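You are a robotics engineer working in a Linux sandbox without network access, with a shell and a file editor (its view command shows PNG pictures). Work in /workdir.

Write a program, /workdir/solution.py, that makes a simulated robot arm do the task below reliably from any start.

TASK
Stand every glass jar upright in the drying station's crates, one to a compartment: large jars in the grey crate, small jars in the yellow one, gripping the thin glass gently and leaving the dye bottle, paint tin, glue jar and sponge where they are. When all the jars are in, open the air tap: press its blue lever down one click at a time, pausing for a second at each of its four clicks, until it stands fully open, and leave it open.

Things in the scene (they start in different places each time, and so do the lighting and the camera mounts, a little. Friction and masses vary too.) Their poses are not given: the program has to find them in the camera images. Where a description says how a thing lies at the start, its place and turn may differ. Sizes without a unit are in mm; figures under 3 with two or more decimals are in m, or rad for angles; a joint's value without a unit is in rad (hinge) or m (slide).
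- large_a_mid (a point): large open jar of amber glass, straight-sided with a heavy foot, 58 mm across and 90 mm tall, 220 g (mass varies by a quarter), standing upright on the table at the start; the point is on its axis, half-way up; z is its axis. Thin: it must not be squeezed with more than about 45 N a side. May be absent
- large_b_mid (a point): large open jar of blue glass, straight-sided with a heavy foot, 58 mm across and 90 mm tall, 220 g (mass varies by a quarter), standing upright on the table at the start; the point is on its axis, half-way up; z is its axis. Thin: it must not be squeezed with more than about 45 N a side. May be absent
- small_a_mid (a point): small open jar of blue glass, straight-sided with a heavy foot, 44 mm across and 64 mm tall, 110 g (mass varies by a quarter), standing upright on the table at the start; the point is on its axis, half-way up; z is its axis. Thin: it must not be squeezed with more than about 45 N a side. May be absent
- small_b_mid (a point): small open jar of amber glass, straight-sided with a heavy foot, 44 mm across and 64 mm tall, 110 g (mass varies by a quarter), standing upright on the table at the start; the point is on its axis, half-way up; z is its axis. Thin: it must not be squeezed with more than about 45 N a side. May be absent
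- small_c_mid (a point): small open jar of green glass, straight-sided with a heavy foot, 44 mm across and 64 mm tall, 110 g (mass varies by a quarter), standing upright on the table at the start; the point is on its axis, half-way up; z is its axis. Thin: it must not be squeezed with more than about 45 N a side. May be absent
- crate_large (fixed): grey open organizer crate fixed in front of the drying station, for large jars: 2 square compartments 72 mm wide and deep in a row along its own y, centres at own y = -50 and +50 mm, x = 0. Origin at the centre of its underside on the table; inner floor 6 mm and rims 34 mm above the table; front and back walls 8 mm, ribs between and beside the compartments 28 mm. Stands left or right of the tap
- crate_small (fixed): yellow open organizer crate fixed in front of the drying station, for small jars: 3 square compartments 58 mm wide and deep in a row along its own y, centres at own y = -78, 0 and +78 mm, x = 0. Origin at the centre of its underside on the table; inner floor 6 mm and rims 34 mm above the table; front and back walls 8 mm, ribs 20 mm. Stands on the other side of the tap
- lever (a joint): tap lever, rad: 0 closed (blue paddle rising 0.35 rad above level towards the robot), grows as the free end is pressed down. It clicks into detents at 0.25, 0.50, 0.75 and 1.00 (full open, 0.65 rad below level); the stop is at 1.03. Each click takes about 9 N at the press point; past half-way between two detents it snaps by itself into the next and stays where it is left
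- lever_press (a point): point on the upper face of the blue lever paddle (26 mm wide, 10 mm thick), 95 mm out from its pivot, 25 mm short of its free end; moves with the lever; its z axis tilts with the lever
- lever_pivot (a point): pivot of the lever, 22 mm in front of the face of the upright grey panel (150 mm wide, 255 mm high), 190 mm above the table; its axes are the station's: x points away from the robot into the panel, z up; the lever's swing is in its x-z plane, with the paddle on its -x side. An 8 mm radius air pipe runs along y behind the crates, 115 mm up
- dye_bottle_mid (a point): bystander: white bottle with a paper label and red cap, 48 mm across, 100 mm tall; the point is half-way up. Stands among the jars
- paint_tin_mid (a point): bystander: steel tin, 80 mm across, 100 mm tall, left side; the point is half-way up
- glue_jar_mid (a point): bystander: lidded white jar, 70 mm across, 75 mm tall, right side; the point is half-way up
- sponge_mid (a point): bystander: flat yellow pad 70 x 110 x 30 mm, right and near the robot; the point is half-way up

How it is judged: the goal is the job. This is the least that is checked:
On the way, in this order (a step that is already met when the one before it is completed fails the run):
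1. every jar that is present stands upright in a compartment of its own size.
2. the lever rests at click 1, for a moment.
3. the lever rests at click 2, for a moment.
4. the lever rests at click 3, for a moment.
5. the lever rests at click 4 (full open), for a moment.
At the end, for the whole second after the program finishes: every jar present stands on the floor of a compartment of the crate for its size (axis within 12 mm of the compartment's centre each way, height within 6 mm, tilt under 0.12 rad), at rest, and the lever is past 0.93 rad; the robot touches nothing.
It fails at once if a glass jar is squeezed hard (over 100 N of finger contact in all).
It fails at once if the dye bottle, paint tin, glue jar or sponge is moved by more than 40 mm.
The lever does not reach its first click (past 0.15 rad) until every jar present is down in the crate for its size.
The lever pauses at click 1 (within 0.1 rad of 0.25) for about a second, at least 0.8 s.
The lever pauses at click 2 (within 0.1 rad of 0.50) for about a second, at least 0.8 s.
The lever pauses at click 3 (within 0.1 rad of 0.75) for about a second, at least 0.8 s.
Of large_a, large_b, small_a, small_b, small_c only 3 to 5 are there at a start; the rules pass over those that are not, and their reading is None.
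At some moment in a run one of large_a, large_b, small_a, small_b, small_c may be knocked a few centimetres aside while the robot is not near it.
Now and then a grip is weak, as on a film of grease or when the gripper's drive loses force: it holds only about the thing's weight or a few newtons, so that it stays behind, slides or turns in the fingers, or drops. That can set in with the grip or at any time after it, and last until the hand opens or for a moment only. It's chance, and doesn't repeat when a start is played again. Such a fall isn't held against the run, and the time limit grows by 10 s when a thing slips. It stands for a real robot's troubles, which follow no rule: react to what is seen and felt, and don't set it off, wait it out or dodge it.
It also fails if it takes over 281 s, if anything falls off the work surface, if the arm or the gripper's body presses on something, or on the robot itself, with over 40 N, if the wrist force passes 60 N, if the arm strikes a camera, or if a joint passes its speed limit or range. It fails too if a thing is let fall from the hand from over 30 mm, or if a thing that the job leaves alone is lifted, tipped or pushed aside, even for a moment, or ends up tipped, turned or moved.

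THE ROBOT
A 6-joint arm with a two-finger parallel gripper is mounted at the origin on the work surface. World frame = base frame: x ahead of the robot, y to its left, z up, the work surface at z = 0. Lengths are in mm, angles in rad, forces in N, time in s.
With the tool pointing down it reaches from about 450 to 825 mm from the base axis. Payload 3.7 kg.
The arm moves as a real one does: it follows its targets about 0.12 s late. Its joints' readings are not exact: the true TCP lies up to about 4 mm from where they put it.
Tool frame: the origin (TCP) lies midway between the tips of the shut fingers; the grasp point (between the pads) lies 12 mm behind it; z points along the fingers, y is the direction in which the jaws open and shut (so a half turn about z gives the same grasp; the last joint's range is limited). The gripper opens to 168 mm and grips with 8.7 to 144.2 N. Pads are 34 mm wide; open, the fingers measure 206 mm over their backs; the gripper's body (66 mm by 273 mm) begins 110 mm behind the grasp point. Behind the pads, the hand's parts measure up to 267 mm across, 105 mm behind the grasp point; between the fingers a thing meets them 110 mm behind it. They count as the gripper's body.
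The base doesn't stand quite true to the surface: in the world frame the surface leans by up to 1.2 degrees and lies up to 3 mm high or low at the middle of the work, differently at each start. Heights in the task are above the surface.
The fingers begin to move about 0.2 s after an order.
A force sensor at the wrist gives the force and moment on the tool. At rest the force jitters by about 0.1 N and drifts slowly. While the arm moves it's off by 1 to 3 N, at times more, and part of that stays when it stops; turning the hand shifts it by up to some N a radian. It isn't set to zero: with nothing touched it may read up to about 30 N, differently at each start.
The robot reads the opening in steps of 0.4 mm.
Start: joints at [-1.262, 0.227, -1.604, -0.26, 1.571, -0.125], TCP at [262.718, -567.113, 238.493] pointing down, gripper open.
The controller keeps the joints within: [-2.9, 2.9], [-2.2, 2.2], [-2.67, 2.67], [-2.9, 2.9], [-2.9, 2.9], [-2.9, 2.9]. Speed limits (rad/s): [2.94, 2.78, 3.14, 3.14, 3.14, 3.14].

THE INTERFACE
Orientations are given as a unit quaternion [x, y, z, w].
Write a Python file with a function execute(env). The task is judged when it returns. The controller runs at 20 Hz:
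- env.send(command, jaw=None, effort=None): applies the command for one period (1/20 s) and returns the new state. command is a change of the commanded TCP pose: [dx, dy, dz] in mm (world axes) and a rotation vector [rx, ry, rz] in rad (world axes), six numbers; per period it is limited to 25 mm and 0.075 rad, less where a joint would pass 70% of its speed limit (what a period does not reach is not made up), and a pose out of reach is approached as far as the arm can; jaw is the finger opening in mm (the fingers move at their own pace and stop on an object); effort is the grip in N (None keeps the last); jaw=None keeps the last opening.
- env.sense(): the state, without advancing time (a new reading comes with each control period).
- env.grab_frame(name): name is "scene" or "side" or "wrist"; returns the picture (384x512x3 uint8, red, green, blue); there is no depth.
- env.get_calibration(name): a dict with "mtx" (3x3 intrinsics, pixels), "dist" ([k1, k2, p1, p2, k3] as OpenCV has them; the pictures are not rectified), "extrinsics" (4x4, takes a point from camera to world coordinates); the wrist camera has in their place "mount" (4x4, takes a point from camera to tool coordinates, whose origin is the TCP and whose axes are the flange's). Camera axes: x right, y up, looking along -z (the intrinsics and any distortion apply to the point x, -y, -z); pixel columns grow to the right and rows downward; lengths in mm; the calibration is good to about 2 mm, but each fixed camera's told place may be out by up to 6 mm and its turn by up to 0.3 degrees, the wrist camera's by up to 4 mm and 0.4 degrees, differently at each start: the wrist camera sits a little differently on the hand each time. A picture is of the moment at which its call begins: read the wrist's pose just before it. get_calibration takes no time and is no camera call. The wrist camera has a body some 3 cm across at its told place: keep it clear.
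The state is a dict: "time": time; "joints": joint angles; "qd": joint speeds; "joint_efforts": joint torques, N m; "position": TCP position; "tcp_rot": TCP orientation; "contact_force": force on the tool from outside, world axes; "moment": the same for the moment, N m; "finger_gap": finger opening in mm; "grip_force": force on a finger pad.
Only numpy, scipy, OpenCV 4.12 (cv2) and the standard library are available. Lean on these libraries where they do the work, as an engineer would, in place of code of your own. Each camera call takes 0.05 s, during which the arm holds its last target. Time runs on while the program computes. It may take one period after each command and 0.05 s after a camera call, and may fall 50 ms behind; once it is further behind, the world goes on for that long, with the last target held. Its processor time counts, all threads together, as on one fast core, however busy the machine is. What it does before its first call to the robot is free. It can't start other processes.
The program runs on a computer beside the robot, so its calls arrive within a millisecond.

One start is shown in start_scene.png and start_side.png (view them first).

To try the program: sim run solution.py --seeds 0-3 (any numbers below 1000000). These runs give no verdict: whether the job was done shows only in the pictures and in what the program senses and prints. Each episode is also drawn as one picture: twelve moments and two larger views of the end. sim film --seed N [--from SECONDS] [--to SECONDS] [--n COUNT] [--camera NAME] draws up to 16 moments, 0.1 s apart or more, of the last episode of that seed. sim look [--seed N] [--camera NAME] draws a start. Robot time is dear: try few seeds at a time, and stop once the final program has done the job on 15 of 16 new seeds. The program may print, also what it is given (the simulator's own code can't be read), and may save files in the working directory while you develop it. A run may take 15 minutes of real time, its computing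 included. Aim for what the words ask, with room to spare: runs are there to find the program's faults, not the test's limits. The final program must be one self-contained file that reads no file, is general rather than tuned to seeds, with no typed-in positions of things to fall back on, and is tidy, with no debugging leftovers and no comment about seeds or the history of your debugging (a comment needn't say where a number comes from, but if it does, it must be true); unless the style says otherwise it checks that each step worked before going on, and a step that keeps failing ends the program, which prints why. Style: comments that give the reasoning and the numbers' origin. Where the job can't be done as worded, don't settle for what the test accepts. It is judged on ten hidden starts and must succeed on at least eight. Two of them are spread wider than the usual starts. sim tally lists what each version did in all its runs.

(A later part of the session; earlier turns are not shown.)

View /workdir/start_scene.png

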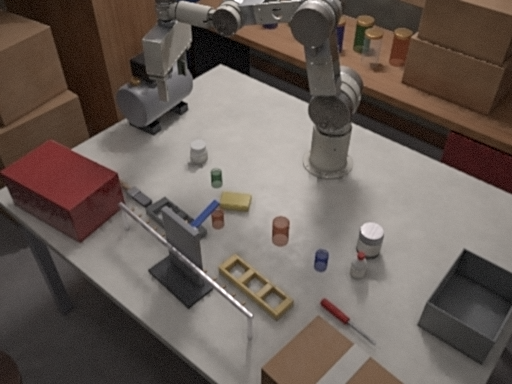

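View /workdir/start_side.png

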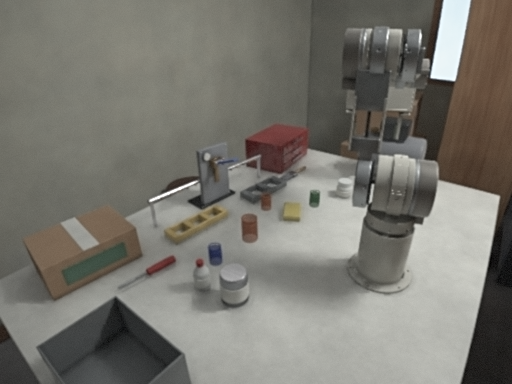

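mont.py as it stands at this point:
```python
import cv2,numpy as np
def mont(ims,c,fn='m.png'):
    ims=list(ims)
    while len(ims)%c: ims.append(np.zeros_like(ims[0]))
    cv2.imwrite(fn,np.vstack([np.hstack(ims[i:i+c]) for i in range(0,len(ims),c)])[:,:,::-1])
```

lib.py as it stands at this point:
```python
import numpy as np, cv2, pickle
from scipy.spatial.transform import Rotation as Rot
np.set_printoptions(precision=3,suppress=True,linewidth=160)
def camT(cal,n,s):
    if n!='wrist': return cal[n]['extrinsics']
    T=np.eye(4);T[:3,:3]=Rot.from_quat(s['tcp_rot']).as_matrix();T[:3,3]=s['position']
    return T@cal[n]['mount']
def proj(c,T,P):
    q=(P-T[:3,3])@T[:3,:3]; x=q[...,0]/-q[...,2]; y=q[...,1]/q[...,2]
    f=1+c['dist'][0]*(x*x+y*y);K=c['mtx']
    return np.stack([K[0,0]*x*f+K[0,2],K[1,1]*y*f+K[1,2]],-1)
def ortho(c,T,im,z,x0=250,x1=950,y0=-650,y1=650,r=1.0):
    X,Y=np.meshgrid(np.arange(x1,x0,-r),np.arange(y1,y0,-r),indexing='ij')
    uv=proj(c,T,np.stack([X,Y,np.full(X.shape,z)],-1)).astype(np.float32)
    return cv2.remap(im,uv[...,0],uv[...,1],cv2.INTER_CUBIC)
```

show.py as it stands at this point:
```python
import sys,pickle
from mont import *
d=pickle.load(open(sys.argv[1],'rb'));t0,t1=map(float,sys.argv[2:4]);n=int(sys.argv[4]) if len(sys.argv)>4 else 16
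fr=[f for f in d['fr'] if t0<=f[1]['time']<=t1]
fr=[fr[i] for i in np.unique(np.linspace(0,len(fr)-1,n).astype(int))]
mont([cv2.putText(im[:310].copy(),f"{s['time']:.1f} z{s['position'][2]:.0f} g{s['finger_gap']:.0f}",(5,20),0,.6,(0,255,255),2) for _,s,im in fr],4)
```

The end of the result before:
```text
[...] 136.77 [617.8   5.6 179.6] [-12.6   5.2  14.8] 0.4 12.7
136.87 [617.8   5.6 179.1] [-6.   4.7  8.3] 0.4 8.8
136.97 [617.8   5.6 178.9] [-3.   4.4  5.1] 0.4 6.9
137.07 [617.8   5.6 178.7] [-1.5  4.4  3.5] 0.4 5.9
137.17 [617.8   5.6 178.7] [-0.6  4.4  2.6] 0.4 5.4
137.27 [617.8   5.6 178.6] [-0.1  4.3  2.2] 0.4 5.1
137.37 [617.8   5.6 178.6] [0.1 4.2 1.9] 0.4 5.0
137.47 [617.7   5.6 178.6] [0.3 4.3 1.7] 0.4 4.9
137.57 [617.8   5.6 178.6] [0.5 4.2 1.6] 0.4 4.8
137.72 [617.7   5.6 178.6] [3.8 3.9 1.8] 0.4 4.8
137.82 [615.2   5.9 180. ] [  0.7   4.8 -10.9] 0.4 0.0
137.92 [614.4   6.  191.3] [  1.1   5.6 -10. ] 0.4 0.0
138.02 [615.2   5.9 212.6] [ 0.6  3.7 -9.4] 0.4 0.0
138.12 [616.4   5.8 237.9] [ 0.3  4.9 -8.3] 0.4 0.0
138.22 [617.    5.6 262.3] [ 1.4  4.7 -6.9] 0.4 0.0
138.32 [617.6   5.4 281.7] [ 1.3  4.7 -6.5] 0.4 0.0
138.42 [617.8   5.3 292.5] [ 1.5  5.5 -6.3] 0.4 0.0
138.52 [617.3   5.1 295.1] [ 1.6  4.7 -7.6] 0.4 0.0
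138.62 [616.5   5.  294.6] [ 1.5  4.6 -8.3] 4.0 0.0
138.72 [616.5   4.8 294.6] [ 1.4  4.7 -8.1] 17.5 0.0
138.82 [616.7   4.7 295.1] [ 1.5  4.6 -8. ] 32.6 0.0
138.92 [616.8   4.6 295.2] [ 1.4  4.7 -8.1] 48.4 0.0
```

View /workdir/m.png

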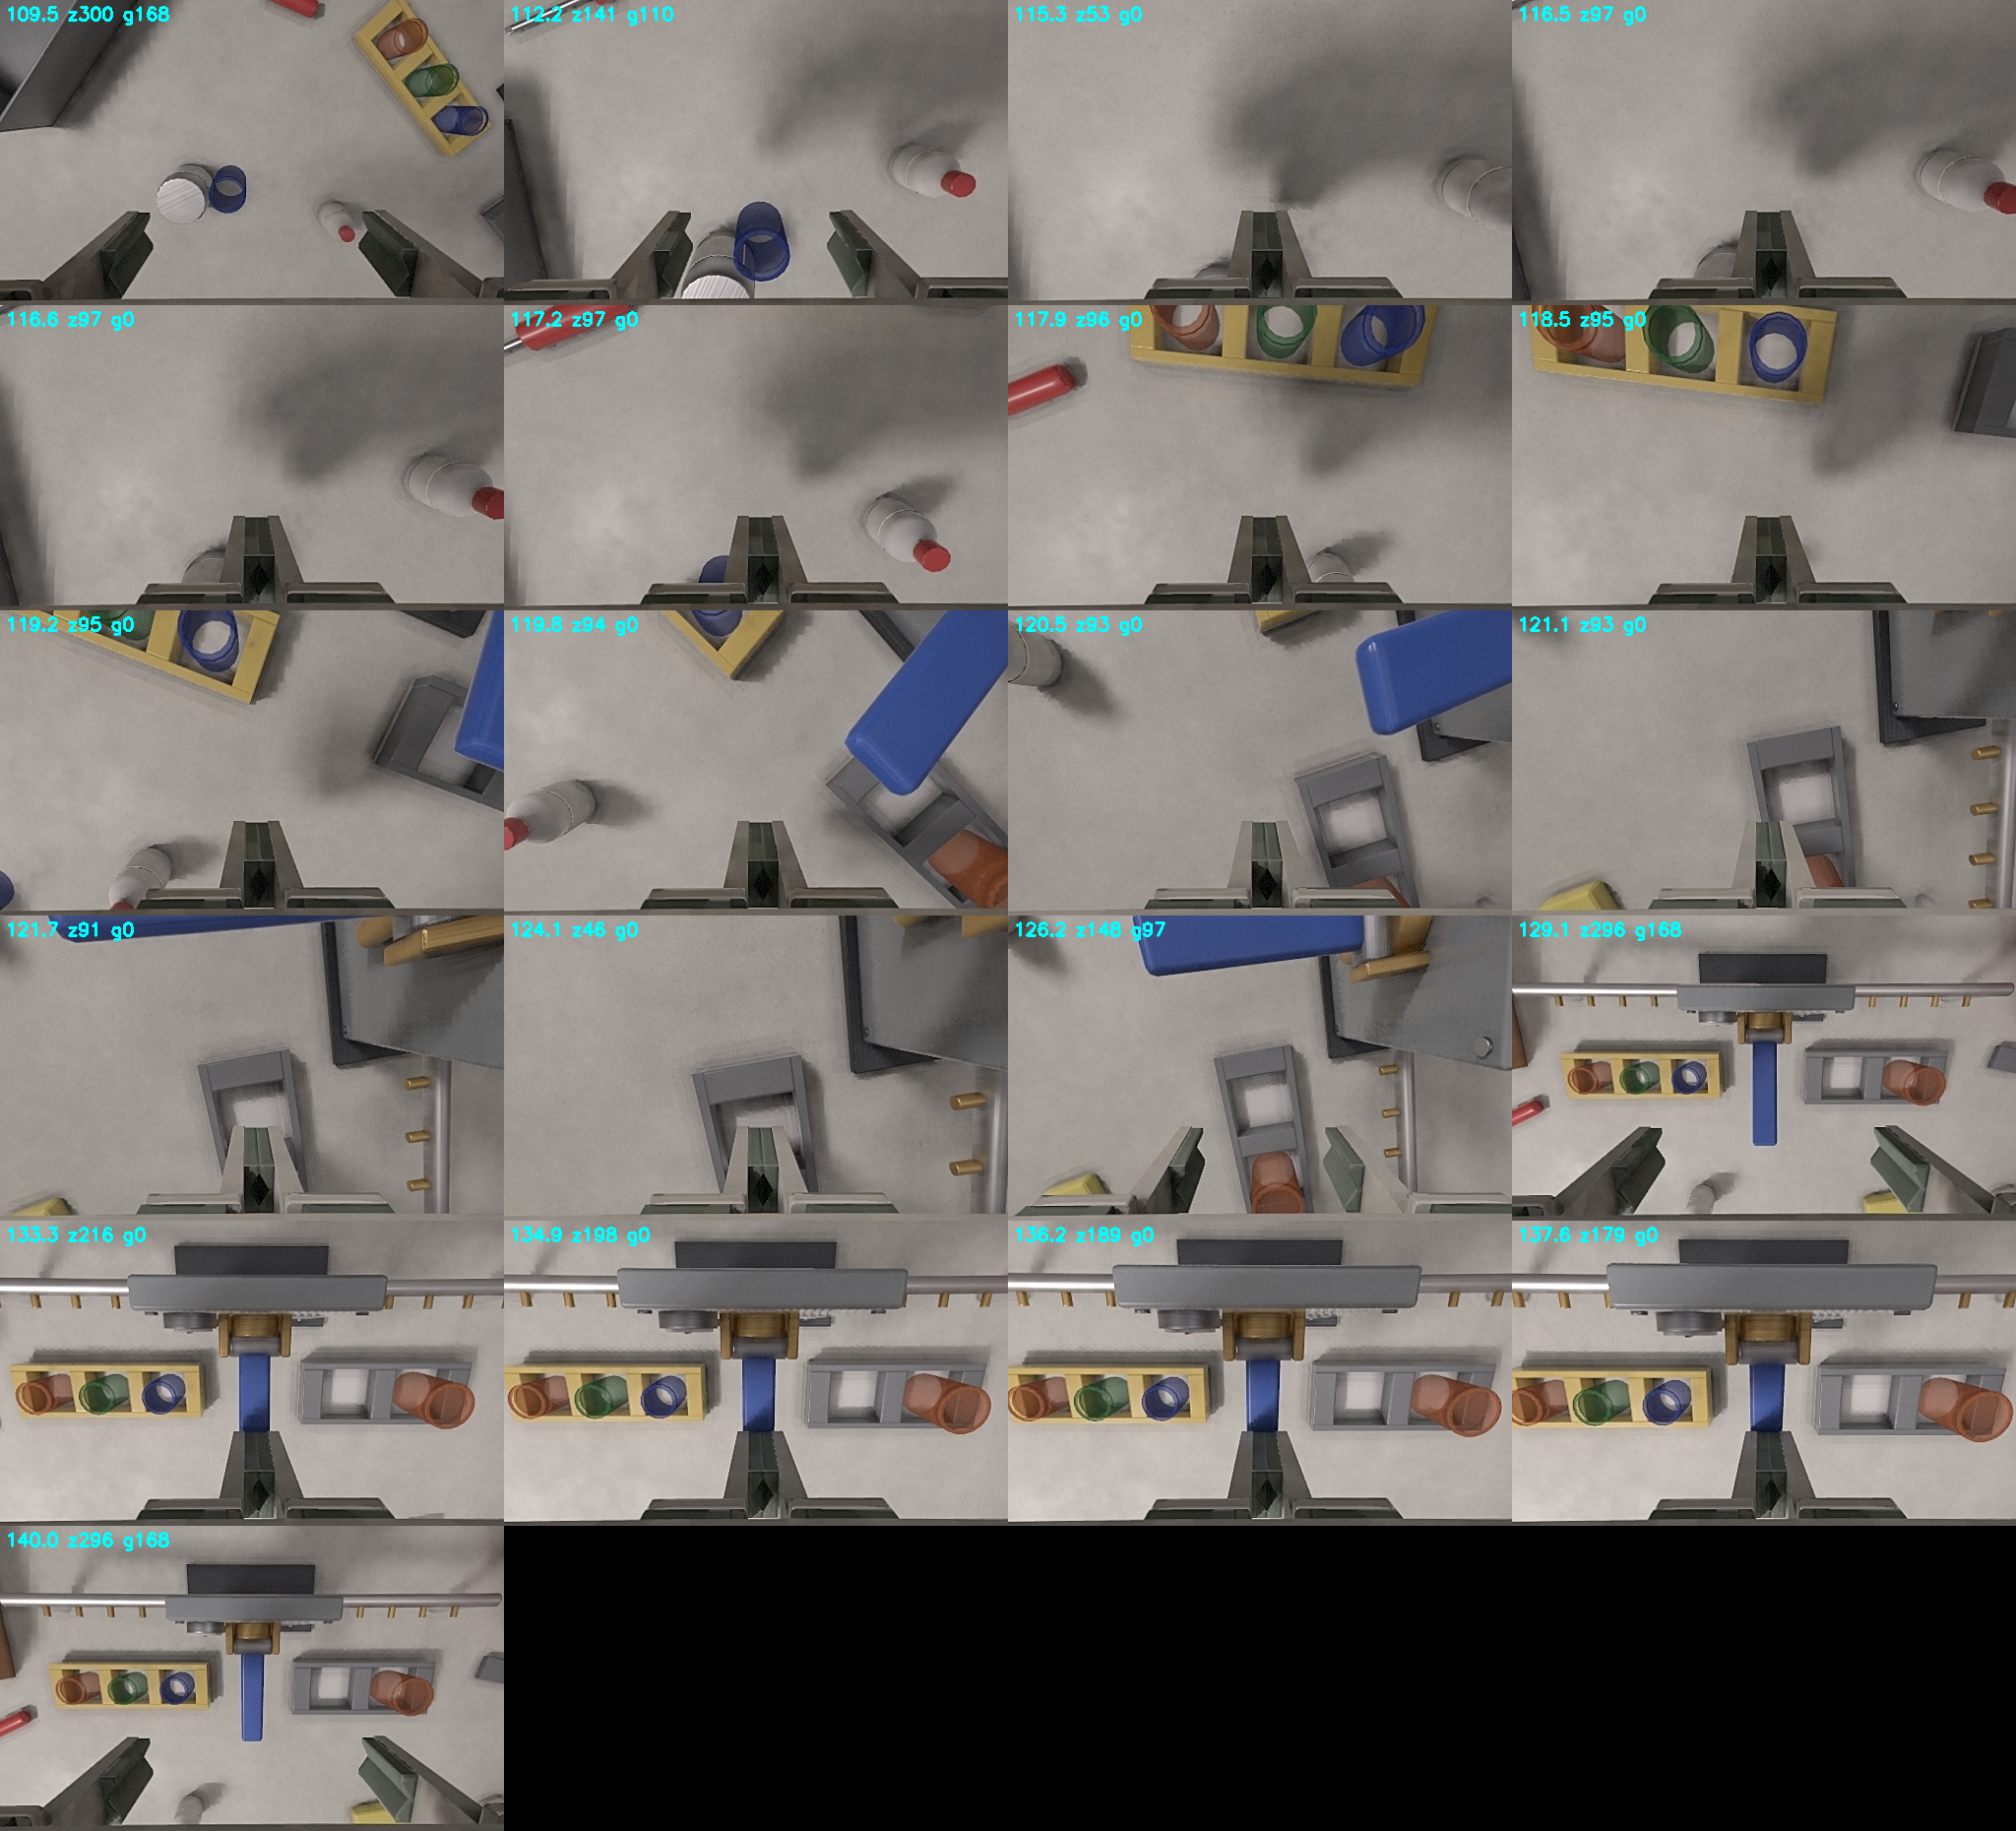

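```bash
cd /workdir; python3 - <<'E'
import pickle
from mont import *
d=pickle.load(open('data/r7651.pkl','rb'))
fr=[f for f in d['fr'] if 40<f[1]['finger_gap']<60]
print(len(fr))
fr=[fr[i] for i in np.linspace(0,len(fr)-1,20).astype(int)]
mont([cv2.putText(cv2.resize(im[150:310,180:340],None,fx=2.5,fy=2.5,interpolation=cv2.INTER_CUBIC),f"{s['time']:.1f}",(5,20),0,.6,(0,255,255),2) for _,s,im in fr],5)
E
for s in $(seq 13 42); do sim look --seed $s --camera side >/dev/null; done
python3 -c "
from mont import *
mont([cv2.resize(cv2.imread(f'pics/look_{s}.png')[120:320,110:370,::-1],None,fx=1.5,fy=1.5,interpolation=2) for s in range(13,43)],5,'m1.png')"
```

View /workdir/m.png

View /workdir/m1.png

```text
35
```

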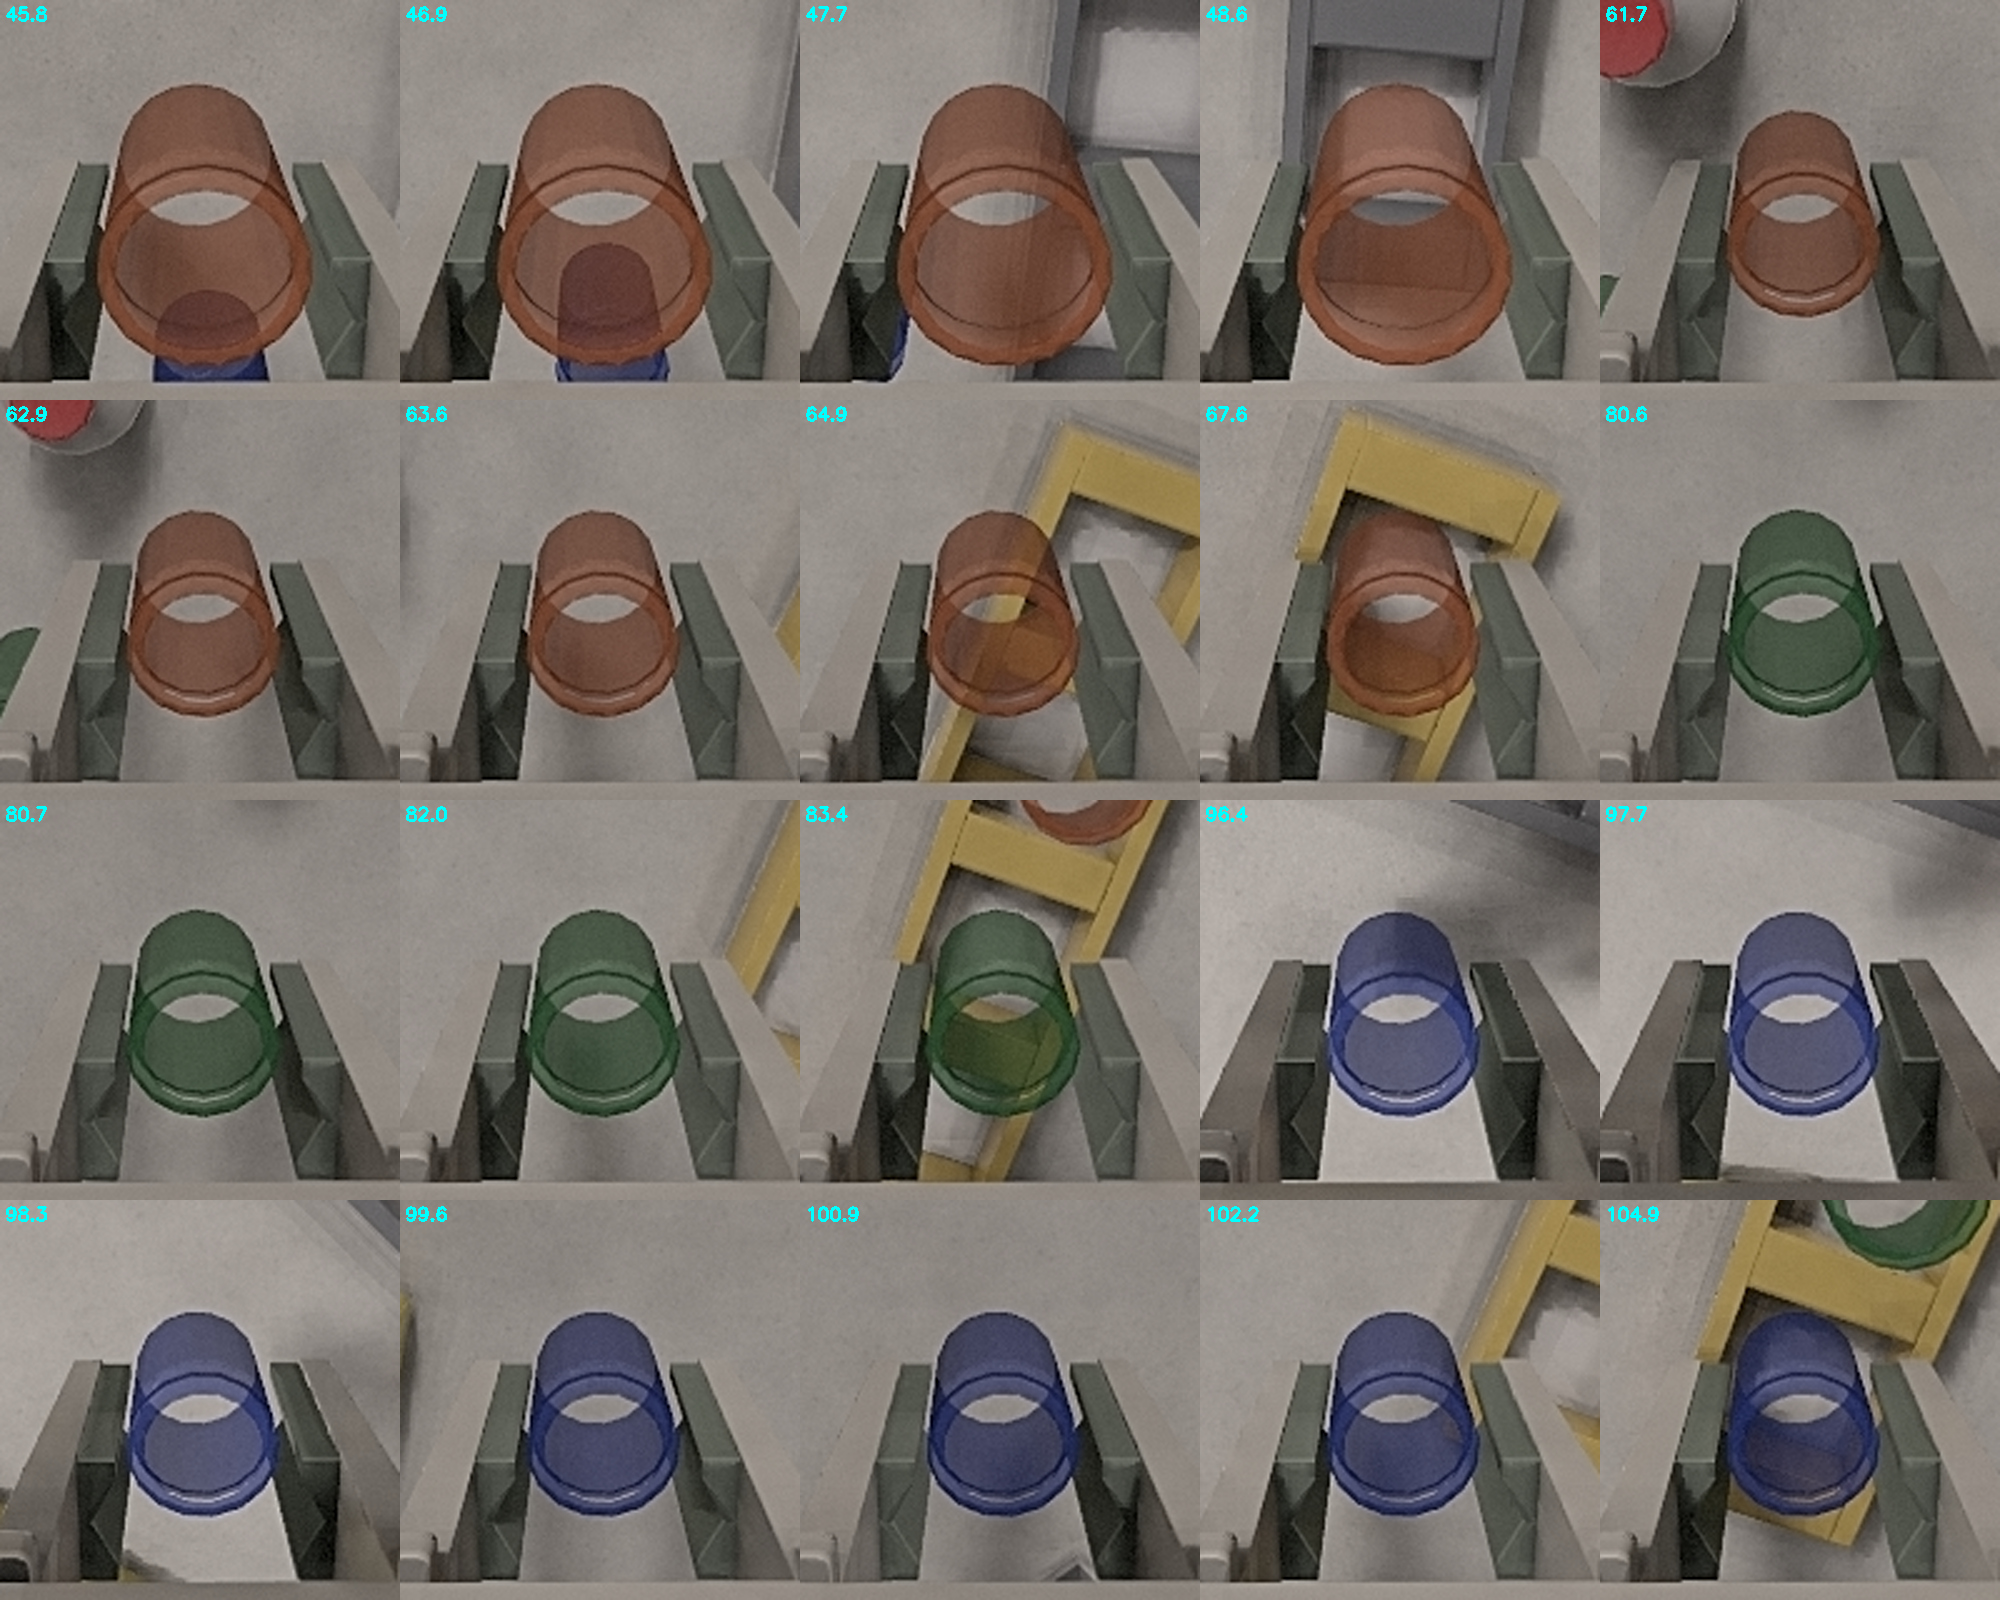

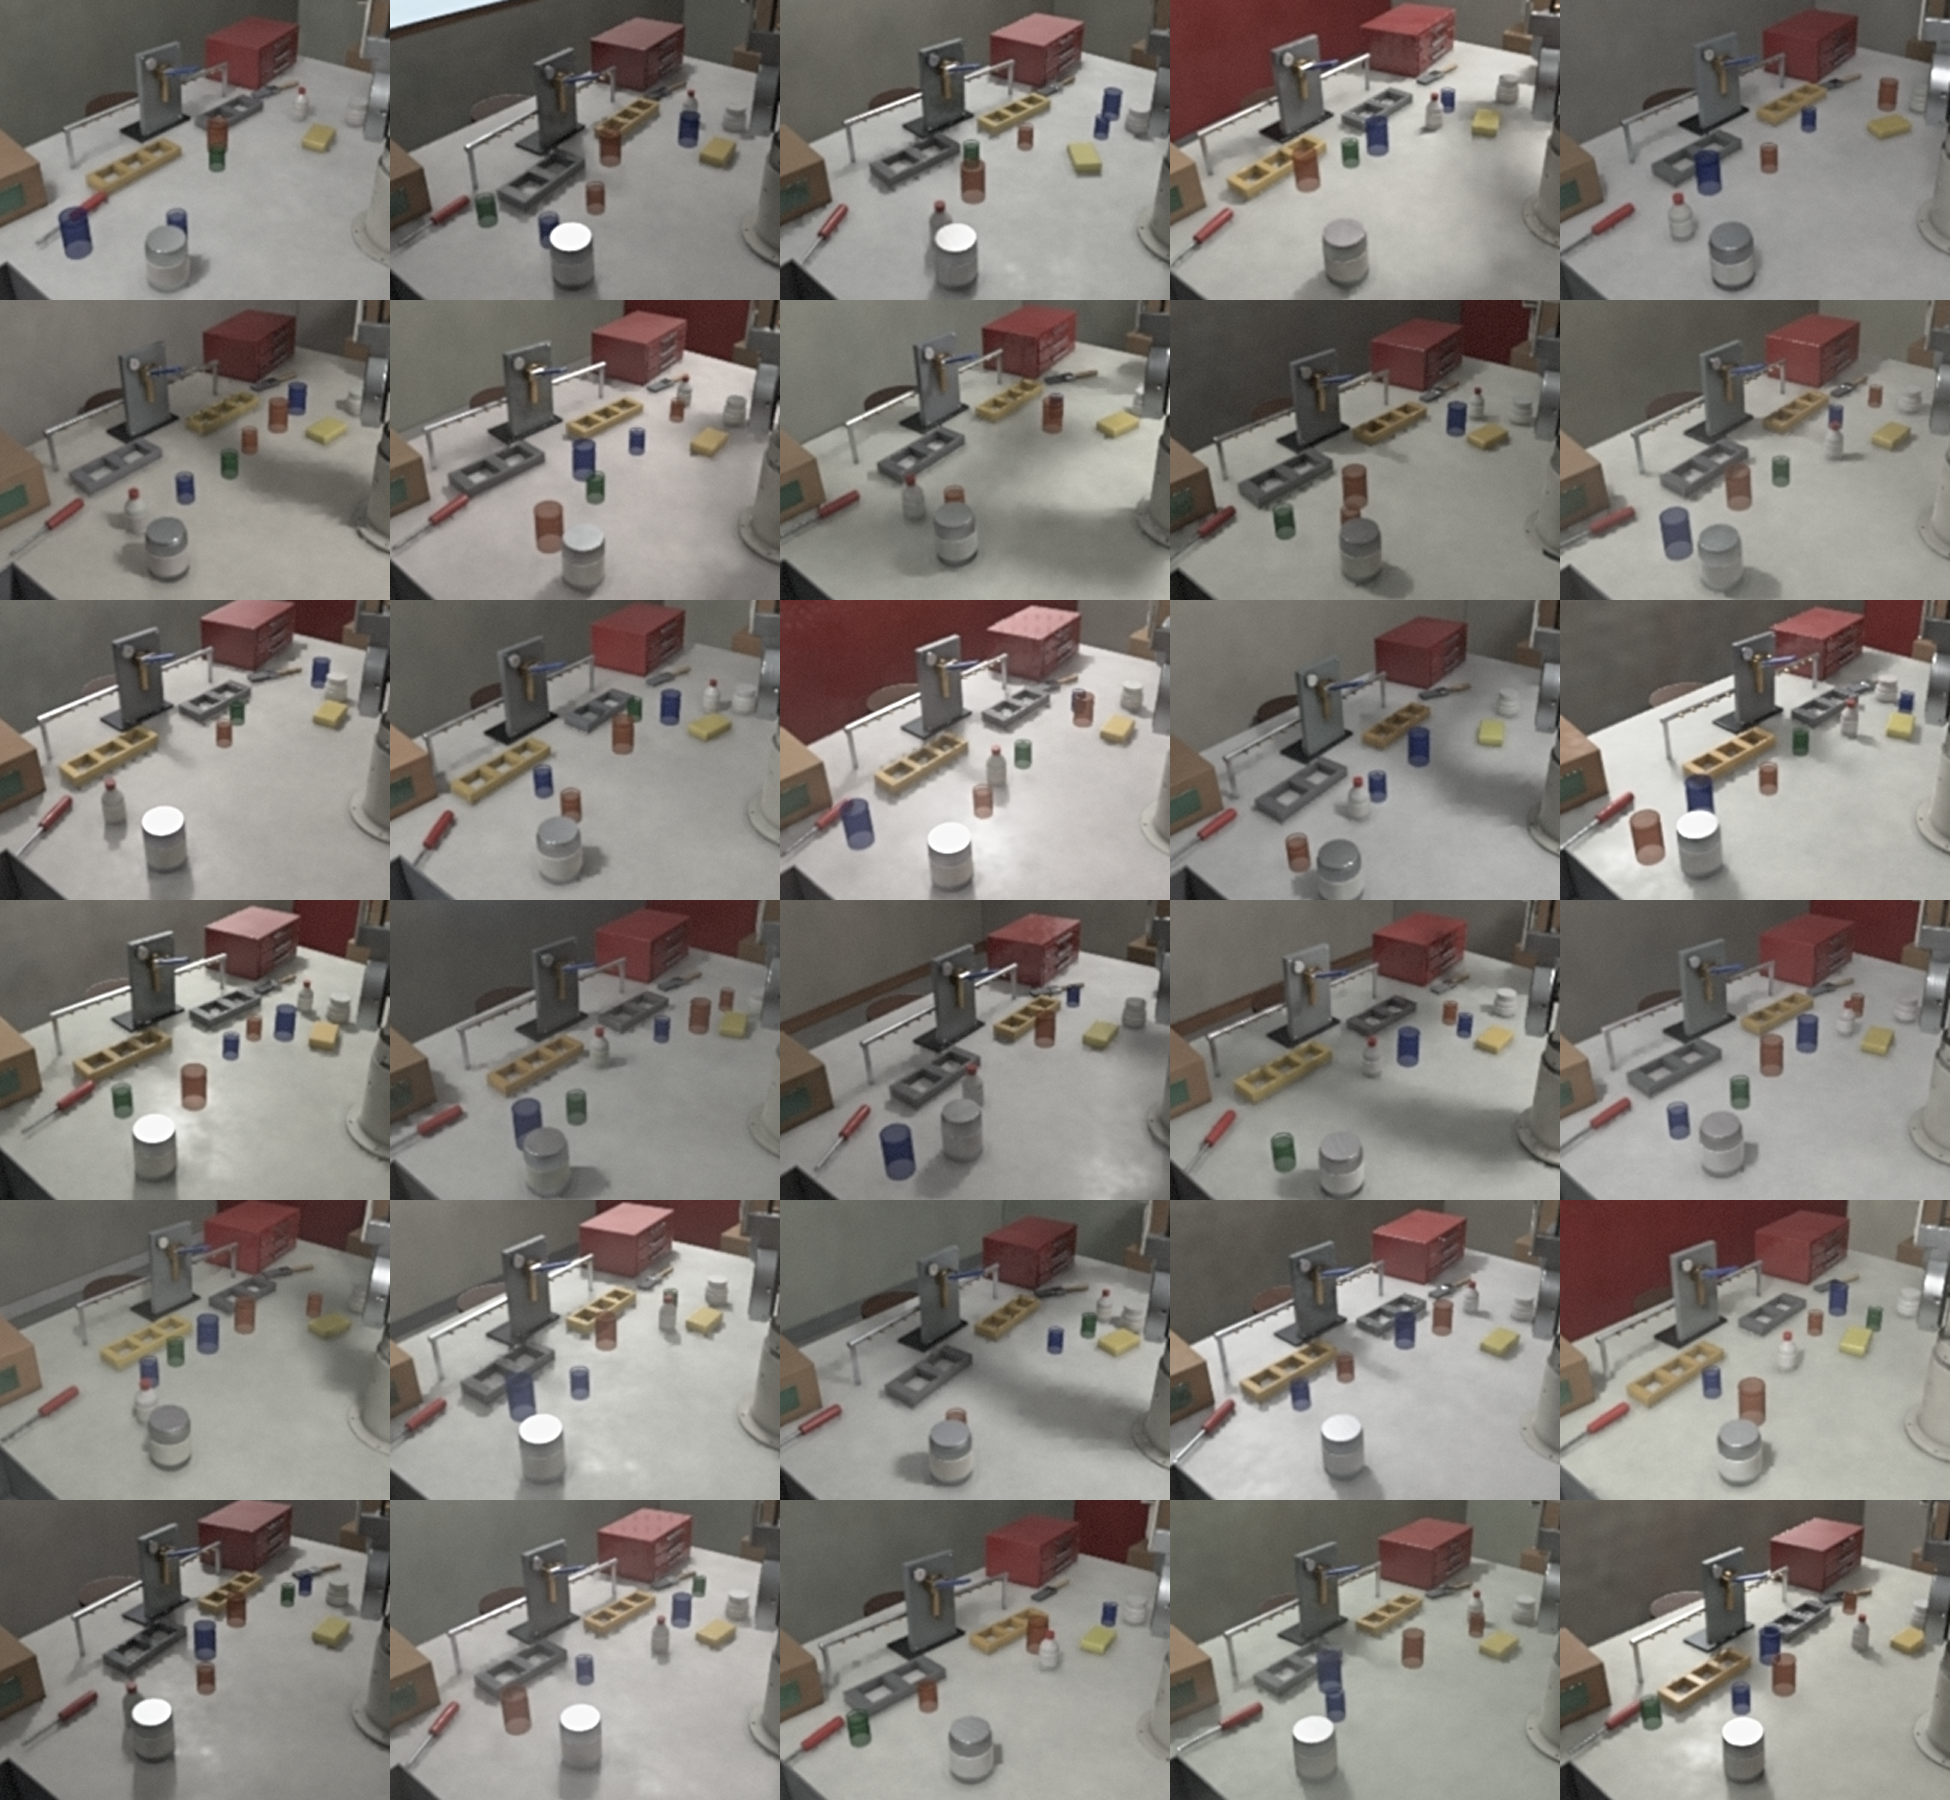

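```bash
cd /workdir; cat > tilt.py <<'E'
import numpy as np, cv2, pickle
from scipy.spatial.transform import Rotation as Rot
def execute(env):
    log=[];fr=[]
    def move(p,yaw,t):
        R=Rot.from_euler('ZYX',[yaw,-t,np.pi])
        s=env.sense(); d=np.array(p)-s['position']; r=(R*Rot.from_quat(s['tcp_rot']).inv()).as_rotvec()
        n=int(max(np.linalg.norm(d)/10,np.linalg.norm(r)/.03,8))
        u=np.linspace(0,1,n+1);u=np.diff(u*u*(3-2*u))
        for k in u: log.append(env.send(np.r_[d*k,r*k]))
        for k in range(8): log.append(env.send(np.zeros(6)))
        fr.append((env.sense(),env.grab_frame('side'),env.grab_frame('scene')))
    move([500,-250,300],-.4,0);move([550,100,300],0,0);move([550,100,300],1.2,.6);move([550,100,300],0,-.5);move([600,100,300],0,.4)
    pickle.dump(({n:env.get_calibration(n) for n in('side','scene')},log,fr),open('/workdir/data/tilt.pk','wb'))
E
sim run tilt.py --seeds 0; cat > t8.py <<'E'
from lib import *
from mont import *
import itertools
from scipy.optimize import least_squares
cal,log,fr=pickle.load(open('data/tilt.pk','rb'))
Q=np.array([s['joints'] for s in log]);P=np.array([s['position'] for s in log]);R=Rot.from_quat([s['tcp_rot'] for s in log]).as_matrix()
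def f(p):
    h,a,b,d,e,L=p
    A=[Q[:,1],Q[:,1]-Q[:,2],Q[:,1]-Q[:,2]+Q[:,3]]
    r=a*np.sin(A[0])+b*np.sin(A[1])+e*np.sin(A[2]);z=h+a*np.cos(A[0])+b*np.cos(A[1])+e*np.cos(A[2])
    return (np.c_[r*np.cos(Q[:,0])-d*np.sin(Q[:,0]),r*np.sin(Q[:,0])+d*np.cos(Q[:,0]),z]+L*R[:,:,2]-P).ravel()
r=least_squares(f,[350,335,325,78,230,350]);print(r.x,np.abs(r.fun).max());print([s['joints'] for s,_,_ in fr])
o=[]
for s,im,im2 in fr[1:]:
    im=cv2.resize(im,None,fx=2,fy=2,interpolation=2);Rm=Rot.from_quat(s['tcp_rot']).as_matrix()
    for xs,ys,zs in(((-33,33),(-137,137),(-117,-245)),((-42,42),(-42,42),(-245,-r.x[5]-45)),((80,112),(-21,11),(-205,-237))):
        uv=proj(cal['side'],cal['side']['extrinsics'],np.array(list(itertools.product(xs,ys,zs)))@Rm.T+s['position'])*2
        cv2.polylines(im,[cv2.convexHull(uv.astype(np.int32))],True,(0,255,0))
    o.append(im[:600,200:1000])
mont(o,2)
E
python3 t8.py
```

View /workdir/m.png

```text
seed 0: ran (13.8 s)
  peaks (forces smoothed over 0.04 s; joint_speed as a share of its limit): {'wrist_N': 1.7, 'joint_speed': 0.52}
seed 0 drawn, picture: /workdir/pics/film_9_0.png
1 run
[309.58 334.6  325.74  78.   230.16 313.39] 3.410605131648481e-13
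[array([-0.605, -0.004, -1.668, -0.095,  1.571, -0.204]), array([ 0.04 , -0.002, -1.668, -0.095,  1.571,  0.04 ]), array([-0.292, -0.175, -2.035, -0.344,  2.168, -1.476]), array([ 0.032,  0.608, -0.647,  0.815,  1.586,  0.027]), array([ 0.045, -0.065, -2.095, -0.858,  1.553,  0.042])]
```

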